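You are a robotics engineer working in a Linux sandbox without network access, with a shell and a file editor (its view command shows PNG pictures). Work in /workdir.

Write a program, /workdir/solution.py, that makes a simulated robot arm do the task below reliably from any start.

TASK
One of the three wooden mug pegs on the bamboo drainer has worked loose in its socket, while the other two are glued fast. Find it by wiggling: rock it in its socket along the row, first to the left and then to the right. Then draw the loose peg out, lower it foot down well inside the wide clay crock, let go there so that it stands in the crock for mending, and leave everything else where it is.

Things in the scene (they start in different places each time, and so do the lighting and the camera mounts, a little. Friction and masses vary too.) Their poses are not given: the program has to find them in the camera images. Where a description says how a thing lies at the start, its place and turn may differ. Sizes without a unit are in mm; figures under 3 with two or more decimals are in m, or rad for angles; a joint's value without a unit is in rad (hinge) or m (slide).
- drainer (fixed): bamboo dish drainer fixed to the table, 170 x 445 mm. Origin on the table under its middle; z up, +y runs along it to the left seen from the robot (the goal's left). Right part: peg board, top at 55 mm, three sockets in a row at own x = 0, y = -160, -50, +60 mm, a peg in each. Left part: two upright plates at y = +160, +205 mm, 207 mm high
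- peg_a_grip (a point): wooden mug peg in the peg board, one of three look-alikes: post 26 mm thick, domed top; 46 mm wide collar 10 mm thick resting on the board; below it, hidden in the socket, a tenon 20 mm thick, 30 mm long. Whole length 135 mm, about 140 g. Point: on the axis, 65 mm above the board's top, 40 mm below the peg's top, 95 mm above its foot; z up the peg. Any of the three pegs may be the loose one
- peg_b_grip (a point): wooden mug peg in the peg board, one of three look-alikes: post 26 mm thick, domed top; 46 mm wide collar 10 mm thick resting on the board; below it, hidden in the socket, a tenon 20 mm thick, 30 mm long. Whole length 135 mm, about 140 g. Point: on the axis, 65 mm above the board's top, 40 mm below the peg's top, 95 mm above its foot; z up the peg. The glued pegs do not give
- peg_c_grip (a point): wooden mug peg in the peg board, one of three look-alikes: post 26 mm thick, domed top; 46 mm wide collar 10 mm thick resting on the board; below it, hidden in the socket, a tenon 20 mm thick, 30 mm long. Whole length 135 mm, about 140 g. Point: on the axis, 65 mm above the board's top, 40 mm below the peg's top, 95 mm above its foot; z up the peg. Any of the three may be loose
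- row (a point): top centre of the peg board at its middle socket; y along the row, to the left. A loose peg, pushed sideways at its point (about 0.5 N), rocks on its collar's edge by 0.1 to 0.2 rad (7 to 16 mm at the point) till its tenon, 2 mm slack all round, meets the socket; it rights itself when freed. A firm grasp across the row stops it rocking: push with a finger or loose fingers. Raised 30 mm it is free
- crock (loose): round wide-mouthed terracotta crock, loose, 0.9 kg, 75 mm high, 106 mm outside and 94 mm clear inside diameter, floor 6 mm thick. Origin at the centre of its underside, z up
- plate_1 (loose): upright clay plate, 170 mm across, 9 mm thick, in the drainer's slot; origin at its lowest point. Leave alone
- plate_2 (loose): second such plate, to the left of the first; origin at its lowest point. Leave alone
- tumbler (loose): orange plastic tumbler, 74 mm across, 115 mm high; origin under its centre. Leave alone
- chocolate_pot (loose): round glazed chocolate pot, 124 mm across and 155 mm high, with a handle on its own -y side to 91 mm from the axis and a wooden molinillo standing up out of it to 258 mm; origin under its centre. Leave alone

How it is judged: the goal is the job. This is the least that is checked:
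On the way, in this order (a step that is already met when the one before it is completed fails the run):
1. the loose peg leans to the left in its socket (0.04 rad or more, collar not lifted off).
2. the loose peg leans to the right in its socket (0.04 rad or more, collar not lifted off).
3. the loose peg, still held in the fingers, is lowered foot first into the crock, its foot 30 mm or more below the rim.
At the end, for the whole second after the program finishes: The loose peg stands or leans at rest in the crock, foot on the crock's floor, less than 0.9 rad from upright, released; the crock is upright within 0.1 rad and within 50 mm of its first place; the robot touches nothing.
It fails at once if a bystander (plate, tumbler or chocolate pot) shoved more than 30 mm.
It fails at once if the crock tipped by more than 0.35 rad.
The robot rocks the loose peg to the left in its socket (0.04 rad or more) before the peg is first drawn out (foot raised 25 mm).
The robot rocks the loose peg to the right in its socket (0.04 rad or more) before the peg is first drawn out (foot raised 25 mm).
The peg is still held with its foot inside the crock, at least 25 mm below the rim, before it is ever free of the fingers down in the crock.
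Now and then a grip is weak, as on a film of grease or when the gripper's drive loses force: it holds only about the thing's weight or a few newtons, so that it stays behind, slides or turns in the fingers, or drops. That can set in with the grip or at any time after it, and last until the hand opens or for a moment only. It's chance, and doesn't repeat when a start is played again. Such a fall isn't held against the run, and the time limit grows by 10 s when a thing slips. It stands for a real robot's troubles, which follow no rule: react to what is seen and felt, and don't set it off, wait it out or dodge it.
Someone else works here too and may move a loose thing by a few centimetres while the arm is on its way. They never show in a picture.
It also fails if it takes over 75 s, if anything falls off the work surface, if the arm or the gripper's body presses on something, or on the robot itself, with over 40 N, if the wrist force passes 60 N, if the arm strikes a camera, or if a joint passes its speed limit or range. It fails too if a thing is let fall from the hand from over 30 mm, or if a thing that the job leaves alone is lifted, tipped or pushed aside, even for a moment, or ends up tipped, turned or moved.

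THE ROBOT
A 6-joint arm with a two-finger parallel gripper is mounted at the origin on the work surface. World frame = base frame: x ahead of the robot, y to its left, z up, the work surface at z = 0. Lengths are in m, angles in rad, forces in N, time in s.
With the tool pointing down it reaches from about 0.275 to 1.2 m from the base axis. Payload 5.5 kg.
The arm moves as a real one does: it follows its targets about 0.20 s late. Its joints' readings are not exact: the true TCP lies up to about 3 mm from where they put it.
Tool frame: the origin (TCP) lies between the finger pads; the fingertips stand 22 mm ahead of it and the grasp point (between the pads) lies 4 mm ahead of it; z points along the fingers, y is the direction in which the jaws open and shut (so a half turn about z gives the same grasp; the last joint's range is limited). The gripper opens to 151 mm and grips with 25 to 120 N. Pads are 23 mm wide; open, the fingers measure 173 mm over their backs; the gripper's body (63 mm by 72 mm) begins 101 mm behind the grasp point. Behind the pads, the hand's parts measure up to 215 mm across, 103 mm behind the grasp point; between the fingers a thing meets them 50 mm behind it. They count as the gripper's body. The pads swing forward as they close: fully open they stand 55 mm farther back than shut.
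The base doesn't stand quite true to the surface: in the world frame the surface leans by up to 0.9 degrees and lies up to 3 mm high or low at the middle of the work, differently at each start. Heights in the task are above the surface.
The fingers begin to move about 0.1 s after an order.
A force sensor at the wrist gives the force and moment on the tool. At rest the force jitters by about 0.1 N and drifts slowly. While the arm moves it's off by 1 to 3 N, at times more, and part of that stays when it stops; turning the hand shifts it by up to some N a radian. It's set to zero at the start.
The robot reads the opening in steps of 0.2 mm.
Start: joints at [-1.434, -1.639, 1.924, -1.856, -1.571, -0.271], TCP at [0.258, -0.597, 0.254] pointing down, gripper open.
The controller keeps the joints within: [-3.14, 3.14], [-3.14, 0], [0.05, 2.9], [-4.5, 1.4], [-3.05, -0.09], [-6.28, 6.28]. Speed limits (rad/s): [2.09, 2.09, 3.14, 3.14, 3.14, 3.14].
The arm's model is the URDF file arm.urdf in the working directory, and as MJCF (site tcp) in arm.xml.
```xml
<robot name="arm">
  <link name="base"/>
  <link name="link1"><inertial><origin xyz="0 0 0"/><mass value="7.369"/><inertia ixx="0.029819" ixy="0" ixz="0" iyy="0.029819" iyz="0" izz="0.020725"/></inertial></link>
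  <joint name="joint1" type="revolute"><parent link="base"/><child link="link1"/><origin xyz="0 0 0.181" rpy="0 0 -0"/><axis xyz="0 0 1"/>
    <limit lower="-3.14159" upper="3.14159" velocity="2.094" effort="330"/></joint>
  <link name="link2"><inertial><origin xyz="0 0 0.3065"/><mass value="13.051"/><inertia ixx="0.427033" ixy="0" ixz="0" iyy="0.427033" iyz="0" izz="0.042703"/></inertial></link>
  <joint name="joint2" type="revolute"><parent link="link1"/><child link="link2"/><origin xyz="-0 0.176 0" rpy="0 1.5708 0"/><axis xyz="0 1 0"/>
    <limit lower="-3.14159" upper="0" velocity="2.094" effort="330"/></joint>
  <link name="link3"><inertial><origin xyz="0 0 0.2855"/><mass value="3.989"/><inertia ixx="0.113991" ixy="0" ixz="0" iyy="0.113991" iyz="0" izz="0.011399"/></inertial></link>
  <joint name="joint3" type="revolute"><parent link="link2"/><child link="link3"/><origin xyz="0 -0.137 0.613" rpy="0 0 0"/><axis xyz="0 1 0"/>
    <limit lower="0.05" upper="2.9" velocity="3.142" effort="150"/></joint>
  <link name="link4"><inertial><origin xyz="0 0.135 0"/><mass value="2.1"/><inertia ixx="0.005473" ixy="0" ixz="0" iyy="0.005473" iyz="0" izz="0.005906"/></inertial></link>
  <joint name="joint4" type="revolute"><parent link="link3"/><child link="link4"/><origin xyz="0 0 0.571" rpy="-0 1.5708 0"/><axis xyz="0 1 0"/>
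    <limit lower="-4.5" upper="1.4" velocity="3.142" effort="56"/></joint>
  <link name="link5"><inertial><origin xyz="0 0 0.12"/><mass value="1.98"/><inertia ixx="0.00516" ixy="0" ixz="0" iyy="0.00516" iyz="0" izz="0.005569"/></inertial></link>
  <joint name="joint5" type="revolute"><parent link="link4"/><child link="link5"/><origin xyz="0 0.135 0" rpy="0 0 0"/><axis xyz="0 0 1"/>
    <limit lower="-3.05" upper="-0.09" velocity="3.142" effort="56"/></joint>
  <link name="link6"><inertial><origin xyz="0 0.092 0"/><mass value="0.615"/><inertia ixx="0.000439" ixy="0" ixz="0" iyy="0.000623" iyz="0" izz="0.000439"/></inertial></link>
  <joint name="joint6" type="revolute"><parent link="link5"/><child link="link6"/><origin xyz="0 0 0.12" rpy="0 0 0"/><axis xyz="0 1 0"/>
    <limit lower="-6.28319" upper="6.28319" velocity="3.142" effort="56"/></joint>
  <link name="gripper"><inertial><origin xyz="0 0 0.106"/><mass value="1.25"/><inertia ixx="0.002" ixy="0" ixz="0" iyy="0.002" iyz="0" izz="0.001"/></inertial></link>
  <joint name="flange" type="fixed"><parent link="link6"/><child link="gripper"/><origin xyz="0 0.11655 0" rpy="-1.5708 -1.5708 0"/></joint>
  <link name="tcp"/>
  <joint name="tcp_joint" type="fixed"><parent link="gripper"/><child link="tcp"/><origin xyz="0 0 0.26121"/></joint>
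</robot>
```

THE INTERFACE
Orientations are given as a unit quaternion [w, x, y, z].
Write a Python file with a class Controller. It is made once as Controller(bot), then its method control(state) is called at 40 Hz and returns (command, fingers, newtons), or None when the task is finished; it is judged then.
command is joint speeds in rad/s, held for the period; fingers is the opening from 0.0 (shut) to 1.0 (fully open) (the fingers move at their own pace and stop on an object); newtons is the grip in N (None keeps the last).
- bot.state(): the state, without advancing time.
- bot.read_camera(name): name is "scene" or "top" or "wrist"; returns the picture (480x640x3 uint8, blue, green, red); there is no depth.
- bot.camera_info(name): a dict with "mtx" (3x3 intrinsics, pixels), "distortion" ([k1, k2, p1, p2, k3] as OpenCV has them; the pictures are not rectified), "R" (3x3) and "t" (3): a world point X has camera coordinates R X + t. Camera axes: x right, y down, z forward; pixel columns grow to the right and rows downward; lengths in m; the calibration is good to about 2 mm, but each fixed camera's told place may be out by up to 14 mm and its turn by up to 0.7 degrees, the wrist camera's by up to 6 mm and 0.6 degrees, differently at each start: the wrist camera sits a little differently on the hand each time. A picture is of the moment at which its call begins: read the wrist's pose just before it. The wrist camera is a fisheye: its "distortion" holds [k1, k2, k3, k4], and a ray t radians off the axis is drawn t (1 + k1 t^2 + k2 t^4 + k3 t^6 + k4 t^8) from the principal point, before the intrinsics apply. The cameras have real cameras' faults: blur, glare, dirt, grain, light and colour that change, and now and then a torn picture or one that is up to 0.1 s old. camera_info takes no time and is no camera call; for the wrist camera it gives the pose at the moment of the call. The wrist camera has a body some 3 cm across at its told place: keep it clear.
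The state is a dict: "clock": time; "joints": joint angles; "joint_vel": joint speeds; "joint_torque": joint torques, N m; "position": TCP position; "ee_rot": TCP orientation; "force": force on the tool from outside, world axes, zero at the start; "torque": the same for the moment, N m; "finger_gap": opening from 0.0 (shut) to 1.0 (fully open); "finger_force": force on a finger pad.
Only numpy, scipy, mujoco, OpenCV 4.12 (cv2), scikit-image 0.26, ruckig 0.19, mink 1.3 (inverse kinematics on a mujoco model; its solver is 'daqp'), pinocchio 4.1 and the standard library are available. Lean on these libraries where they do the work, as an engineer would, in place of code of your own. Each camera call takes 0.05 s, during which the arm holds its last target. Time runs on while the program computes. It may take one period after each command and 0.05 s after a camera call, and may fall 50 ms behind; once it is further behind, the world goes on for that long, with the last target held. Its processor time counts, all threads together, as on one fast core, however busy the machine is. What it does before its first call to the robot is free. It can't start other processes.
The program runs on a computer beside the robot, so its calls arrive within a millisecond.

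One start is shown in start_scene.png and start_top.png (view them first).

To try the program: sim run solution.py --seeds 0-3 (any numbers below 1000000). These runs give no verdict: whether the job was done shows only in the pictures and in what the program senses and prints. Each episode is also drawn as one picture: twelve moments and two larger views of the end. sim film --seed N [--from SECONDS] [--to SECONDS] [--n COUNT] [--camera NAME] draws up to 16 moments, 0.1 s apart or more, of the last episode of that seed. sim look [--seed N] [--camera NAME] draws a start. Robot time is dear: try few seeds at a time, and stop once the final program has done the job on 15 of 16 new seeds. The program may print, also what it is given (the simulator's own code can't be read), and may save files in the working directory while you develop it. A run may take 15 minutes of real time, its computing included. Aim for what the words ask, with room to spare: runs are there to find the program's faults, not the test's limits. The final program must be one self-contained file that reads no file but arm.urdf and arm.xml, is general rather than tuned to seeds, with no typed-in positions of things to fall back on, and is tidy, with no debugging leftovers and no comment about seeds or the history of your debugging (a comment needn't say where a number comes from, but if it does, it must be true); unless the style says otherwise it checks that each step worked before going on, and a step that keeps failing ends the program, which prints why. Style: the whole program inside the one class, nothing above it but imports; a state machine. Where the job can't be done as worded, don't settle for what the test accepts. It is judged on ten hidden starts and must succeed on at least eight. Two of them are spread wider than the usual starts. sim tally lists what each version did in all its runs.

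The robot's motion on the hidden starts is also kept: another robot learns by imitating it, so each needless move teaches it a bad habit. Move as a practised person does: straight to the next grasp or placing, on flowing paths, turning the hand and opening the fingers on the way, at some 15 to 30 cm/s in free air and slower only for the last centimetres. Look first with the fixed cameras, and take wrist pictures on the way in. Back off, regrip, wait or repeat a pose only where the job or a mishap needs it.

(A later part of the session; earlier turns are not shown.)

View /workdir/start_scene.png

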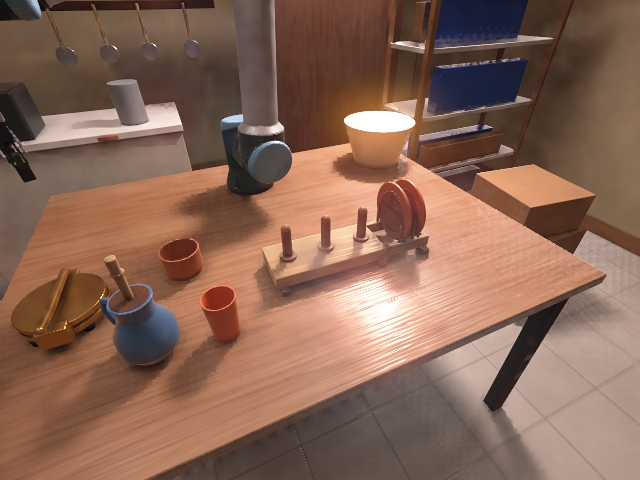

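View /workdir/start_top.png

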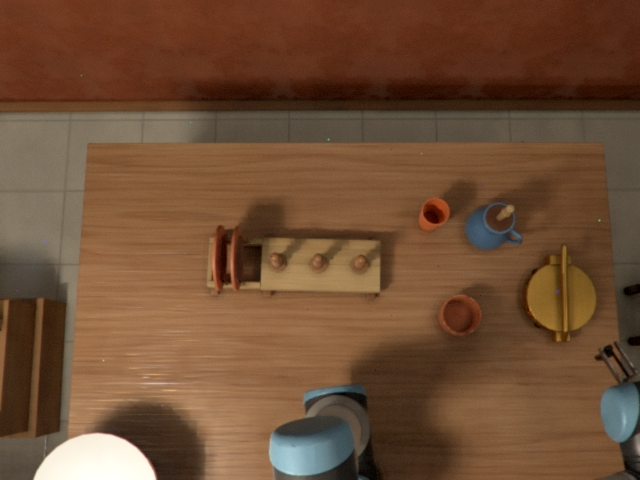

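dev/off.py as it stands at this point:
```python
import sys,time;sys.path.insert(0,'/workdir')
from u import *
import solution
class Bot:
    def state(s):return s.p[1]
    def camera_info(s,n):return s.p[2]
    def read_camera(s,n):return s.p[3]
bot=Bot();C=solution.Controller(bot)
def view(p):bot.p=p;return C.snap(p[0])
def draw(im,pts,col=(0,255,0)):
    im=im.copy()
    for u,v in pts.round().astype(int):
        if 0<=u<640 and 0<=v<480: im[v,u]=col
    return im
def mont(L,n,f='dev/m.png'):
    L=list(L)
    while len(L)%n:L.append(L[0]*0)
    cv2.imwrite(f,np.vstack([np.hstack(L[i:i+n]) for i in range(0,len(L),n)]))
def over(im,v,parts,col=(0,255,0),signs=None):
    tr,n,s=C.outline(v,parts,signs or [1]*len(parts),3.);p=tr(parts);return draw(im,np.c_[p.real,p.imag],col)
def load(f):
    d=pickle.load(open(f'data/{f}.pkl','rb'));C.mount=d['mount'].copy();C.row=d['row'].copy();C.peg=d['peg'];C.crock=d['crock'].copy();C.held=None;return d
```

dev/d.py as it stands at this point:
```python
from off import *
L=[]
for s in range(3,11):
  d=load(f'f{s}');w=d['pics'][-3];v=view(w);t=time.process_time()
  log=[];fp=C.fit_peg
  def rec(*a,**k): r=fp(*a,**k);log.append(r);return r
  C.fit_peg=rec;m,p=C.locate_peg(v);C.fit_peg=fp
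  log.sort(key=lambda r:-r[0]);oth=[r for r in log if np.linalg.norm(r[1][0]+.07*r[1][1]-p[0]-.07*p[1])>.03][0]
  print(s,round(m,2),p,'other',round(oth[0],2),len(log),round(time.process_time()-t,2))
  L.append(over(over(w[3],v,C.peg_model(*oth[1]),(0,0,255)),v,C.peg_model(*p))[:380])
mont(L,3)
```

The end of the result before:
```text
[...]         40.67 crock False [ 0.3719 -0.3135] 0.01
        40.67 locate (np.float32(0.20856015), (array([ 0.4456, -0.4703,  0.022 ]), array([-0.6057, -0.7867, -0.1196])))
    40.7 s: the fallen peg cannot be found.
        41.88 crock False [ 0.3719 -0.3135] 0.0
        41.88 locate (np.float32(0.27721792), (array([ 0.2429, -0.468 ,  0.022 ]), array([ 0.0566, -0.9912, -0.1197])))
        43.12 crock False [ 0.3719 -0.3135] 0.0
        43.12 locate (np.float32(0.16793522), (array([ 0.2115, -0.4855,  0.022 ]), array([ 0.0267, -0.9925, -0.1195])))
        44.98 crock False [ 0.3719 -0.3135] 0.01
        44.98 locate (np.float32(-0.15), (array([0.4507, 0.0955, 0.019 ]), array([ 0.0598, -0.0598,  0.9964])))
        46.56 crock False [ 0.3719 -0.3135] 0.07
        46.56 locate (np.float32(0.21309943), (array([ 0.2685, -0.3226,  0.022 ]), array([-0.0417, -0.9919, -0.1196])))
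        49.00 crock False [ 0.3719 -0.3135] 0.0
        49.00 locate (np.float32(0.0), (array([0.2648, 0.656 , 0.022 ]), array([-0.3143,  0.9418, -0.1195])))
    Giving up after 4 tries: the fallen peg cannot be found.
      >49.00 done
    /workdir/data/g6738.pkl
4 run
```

```bash
cd /workdir; cat > dev/sv.py <<'E'
from off import *
L=[]
for f in sys.argv[2:]:
  d=load(f);W=[];last=None
  for p in d['pics']:
    if p[0]=='wrist' and p[4] in('search','pick_up','release','put_back') and(last is None or np.linalg.norm(p[1]['position']-last)>.01): W.append(p);last=p[1]['position']
  W=[cv2.resize(w[3],(480,360)) for w in W[:int(sys.argv[1])]]
  while len(W)%4:W.append(W[0]*0)
  L+=W
mont(L,4)
E
python dev/sv.py 8 f15 f16 f17 f18; ls -t pics | head -4
```

View /workdir/dev/m.png

```text
film_55_18.png
film_55_17.png
film_55_16.png
film_55_15.png
```

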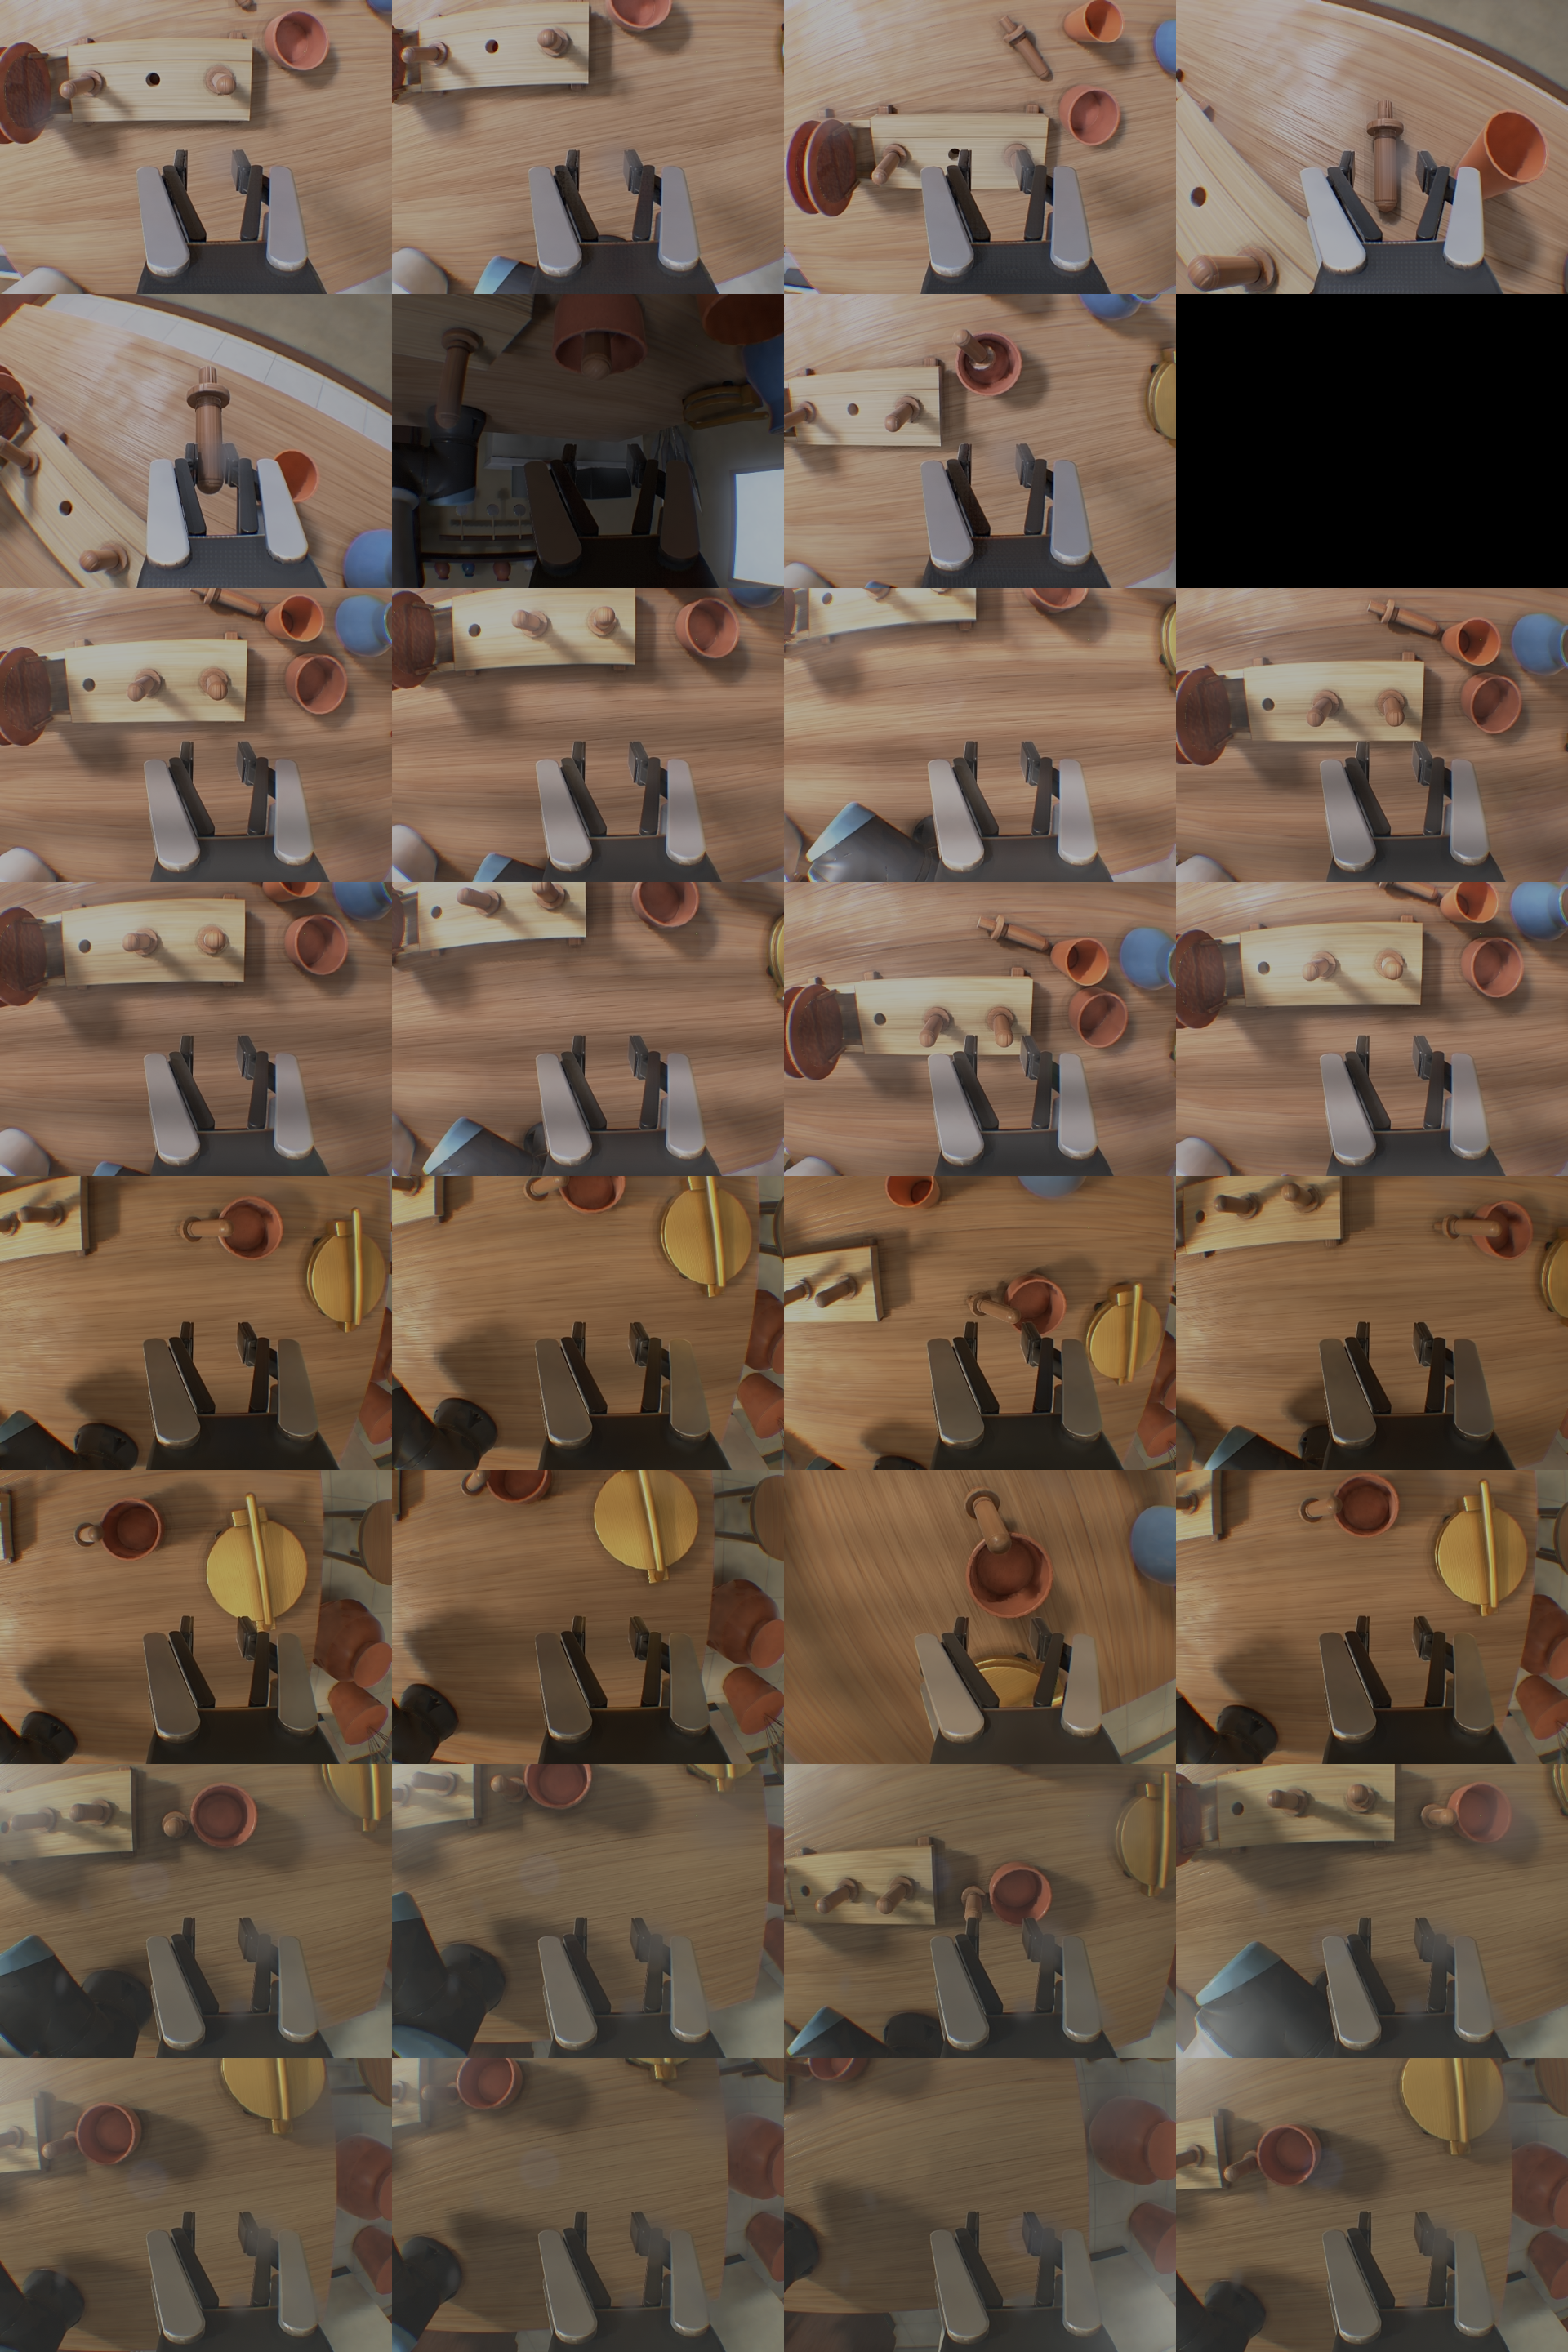

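```bash
cd /workdir; cat > dev/d.py <<'E'
from off import *
d=load('f15');print(C.row,C.mount)
for k,(st,p,name) in enumerate(d['log']):
    t=st['clock']
    if 21<t<22.7 and k%2==0: print('%.3f'%t,name,p[2].round(4),st['position'].round(4),(st['force']).round(1),st['torque'].round(2),round(st['finger_gap']*151,1),round(st['finger_force'],2))
W=[p for p in d['pics'] if p[4]=='pick_up']
v=view(W[0]);f=np.array([ 0.7673, -0.0352,  0.021 ]);a=np.array([-0.8799, -0.4599, -0.1196])
eye=-v['R'].T@v['t']
for dz in(-.008,-.004,0,.004,.008,.012):
    r=f+.06*a-eye;print(dz,C.fit_peg(v,(f+r*dz/r[2],a)))
v=view(W[1]);L=[]
for off in(-.031,-.02,-.01):
    C.held=np.array([.095,off,-.94]);C.see_held(v,[0,1,2]);print(C.held);L.append(over(W[1][3],v,C.peg_model(*C.held_pose(v['tcp'],v['rot'],C.held))))
mont(L,3)
print([round(pickle.load(open(f'data/{f}.pkl','rb'))['row'][2]*1e3,1) for f in 'r0 r1 r2 f3 f4 f5 f6 f7 f8 f9 f10 r11 r12 r13 r14 f15 f16 f17 f18'.split()])
E
python dev/d.py
```

View /workdir/dev/m.png

```text
[ 0.5456  0.0944  0.048  -0.195 ] [-0.0006  0.0053  0.003 ]
21.042 pick_up 0.0349 [ 0.6686 -0.0854  0.0617] [0.3 0.8 0.4] [-1.    1.91  0.02] 55.9 0.0
21.092 pick_up 0.0323 [ 0.6686 -0.0857  0.0551] [-0.2 -0.4 -0.4] [-1.03  1.93  0.02] 55.9 0.0
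21.142 pick_up 0.0318 [ 0.6687 -0.086   0.0487] [-0.8 -0.9 -1.2] [-1.05  1.97  0.03] 55.9 0.0
21.192 pick_up 0.0325 [ 0.6686 -0.0862  0.0432] [-0.3 -0.5 -0.4] [-1.08  2.02  0.02] 55.9 0.0
21.242 pick_up 0.0328 [ 0.6686 -0.0863  0.0389] [-0.  -0.1 -1. ] [-1.08  2.05  0.02] 55.9 0.0
21.292 pick_up 0.0321 [ 0.6686 -0.0864  0.0362] [-0.3 -0.2 -0.5] [-1.06  2.03  0.04] 55.9 0.0
21.342 pick_up 0.0312 [ 0.6686 -0.0865  0.0347] [-0.5 -0.2 -0. ] [-1.03  1.97  0.02] 55.9 0.0
21.392 pick_up 0.0303 [ 0.6686 -0.0866  0.0338] [-0.4 -0.3  0.2] [-1.01  1.94  0.02] 55.9 0.0
21.442 pick_up 0.0294 [ 0.6687 -0.0866  0.033 ] [-0.1 -0.   0.4] [-1.01  1.93  0.01] 55.9 0.0
21.492 pick_up 0.0285 [ 0.6687 -0.0866  0.0322] [-0.2  0.   0.1] [-1.01  1.93  0.02] 55.9 0.0
21.542 pick_up 0.0276 [ 0.6687 -0.0867  0.0314] [-0.   0.2  0.5] [-1.    1.92  0.02] 55.9 0.0
21.592 pick_up 0.0267 [ 0.6687 -0.0867  0.0305] [-0.1 -0.1  0.2] [-1.01  1.92  0.02] 55.9 0.0
21.642 pick_up 0.0258 [ 0.6687 -0.0867  0.0296] [-0.2  0.   0.2] [-1.01  1.92  0.02] 55.9 0.0
21.692 pick_up 0.0249 [ 0.6687 -0.0867  0.0288] [-0.3 -0.3  0.4] [-1.01  1.92  0.03] 55.9 0.0
21.742 pick_up 0.024 [ 0.6687 -0.0867  0.0279] [-0.5 -0.   0.4] [-1.01  1.85  0.03] 55.9 0.0
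21.792 pick_up 0.0271 [ 0.6688 -0.0867  0.0271] [0.8 0.5 3.4] [-0.73  1.01  0.03] 55.9 0.0
21.842 pick_up 0.0279 [ 0.669  -0.0868  0.0265] [2.2 1.2 6.6] [-0.42  0.1   0.05] 55.9 0.0
21.892 pick_up 0.0299 [ 0.6692 -0.0869  0.0262] [4.8 0.7 2.7] [-0.74  0.2  -0.17] 55.9 0.0
21.942 pick_up 0.0316 [ 0.6691 -0.0869  0.0265] [ 1.6 -0.   0.8] [-1.03  1.32 -0.12] 55.9 0.0
21.992 pick_up 0.0321 [ 0.6689 -0.0868  0.0271] [-0.2  0.1 -0.3] [-1.04  1.98  0.04] 55.9 0.0
22.042 pick_up 0.0321 [ 0.6688 -0.0867  0.0282] [-0.3 -0.1  0.2] [-1.01  1.94  0.04] 55.9 0.0
22.092 pick_up 0.0321 [ 0.6688 -0.0867  0.0295] [-0.1 -0.   0.5] [-1.01  1.9   0.03] 55.9 0.0
22.142 pick_up 0.0321 [ 0.6688 -0.0867  0.0305] [-0.3 -0.3  0.2] [-1.    1.89  0.03] 55.9 0.0
22.192 pick_up 0.0321 [ 0.6688 -0.0867  0.0311] [-0.5 -0.4  0.3] [-1.    1.89  0.04] 55.9 0.0
22.242 pick_up 0.0321 [ 0.6688 -0.0868  0.0315] [-0.4 -0.2  0.2] [-1.    1.9   0.03] 55.9 0.0
22.292 pick_up 0.0321 [ 0.6688 -0.0867  0.0318] [-0.1 -0.1  0.3] [-1.    1.91  0.03] 49.6 0.0
22.342 pick_up 0.0321 [ 0.6688 -0.0867  0.0319] [-0.1 -0.1  0.2] [-1.    1.92  0.03] 41.8 0.0
22.392 pick_up 0.0321 [ 0.6688 -0.0867  0.032 ] [-0.1 -0.2  0.2] [-1.01  1.93  0.02] 33.7 0.0
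22.442 pick_up 0.0321 [ 0.6688 -0.0867  0.032 ] [-1.2  0.1  0.9] [-0.76  2.1   0.29] 25.6 0.96
22.492 pick_up 0.0321 [ 0.669  -0.0868  0.0323] [0.2 0.5 3.4] [-0.45  1.06  0.11] 22.2 29.92
22.542 pick_up 0.0329 [ 0.669  -0.0868  0.0324] [0.2 0.4 2.8] [-0.55  1.15  0.08] 22.2 29.91
22.592 pick_up 0.0358 [ 0.669  -0.0868  0.0324] [0.3 0.3 2.5] [-0.59  1.18  0.04] 22.2 29.93
22.642 pick_up 0.0408 [ 0.669  -0.0868  0.0324] [ 0.7 -0.1  0.3] [-0.91  1.53 -0.05] 22.2 30.03
22.692 pick_up 0.0479 [ 0.6688 -0.0867  0.033 ] [-0.1 -0.1 -1.2] [-1.09  1.97 -0.01] 22.2 30.08
-0.008 (np.float32(0.65435725), (array([ 0.7718, -0.0337,  0.013 ]), array([-0.8833, -0.4532, -0.1196])))
-0.004 (np.float32(0.6877271), (array([ 0.7691, -0.0351,  0.017 ]), array([-0.8833, -0.4532, -0.1196])))
0 (np.float32(0.6725977), (array([ 0.7673, -0.0352,  0.021 ]), array([-0.8799, -0.4599, -0.1196])))
0.004 (np.float32(0.6764193), (array([ 0.7656, -0.0366,  0.025 ]), array([-0.8833, -0.4532, -0.1196])))
0.008 (np.float32(0.58327913), (array([ 0.7623, -0.0375,  0.029 ]), array([-0.8799, -0.4599, -0.1196])))
0.012 (np.float32(0.54440105), (array([ 0.7639, -0.037 ,  0.033 ]), array([-0.8833, -0.4532, -0.1196])))
[ 0.1085 -0.0321 -0.955 ]
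[ 0.1096 -0.0284 -0.905 ]
[ 0.1104 -0.0194 -0.835 ]
[np.float64(55.0), np.float64(50.0), np.float64(49.0), np.float64(48.0), np.float64(52.0), np.float64(50.0), np.float64(55.0), np.float64(51.5), np.float64(47.5), np.float64(48.5), np.float64(52.5), np.float64(46.0), np.float64(51.5), np.float64(48.5), np.float64(51.0), np.float64(48.0), np.float64(52.5), np.float64(51.0), np.float64(49.0)]
```

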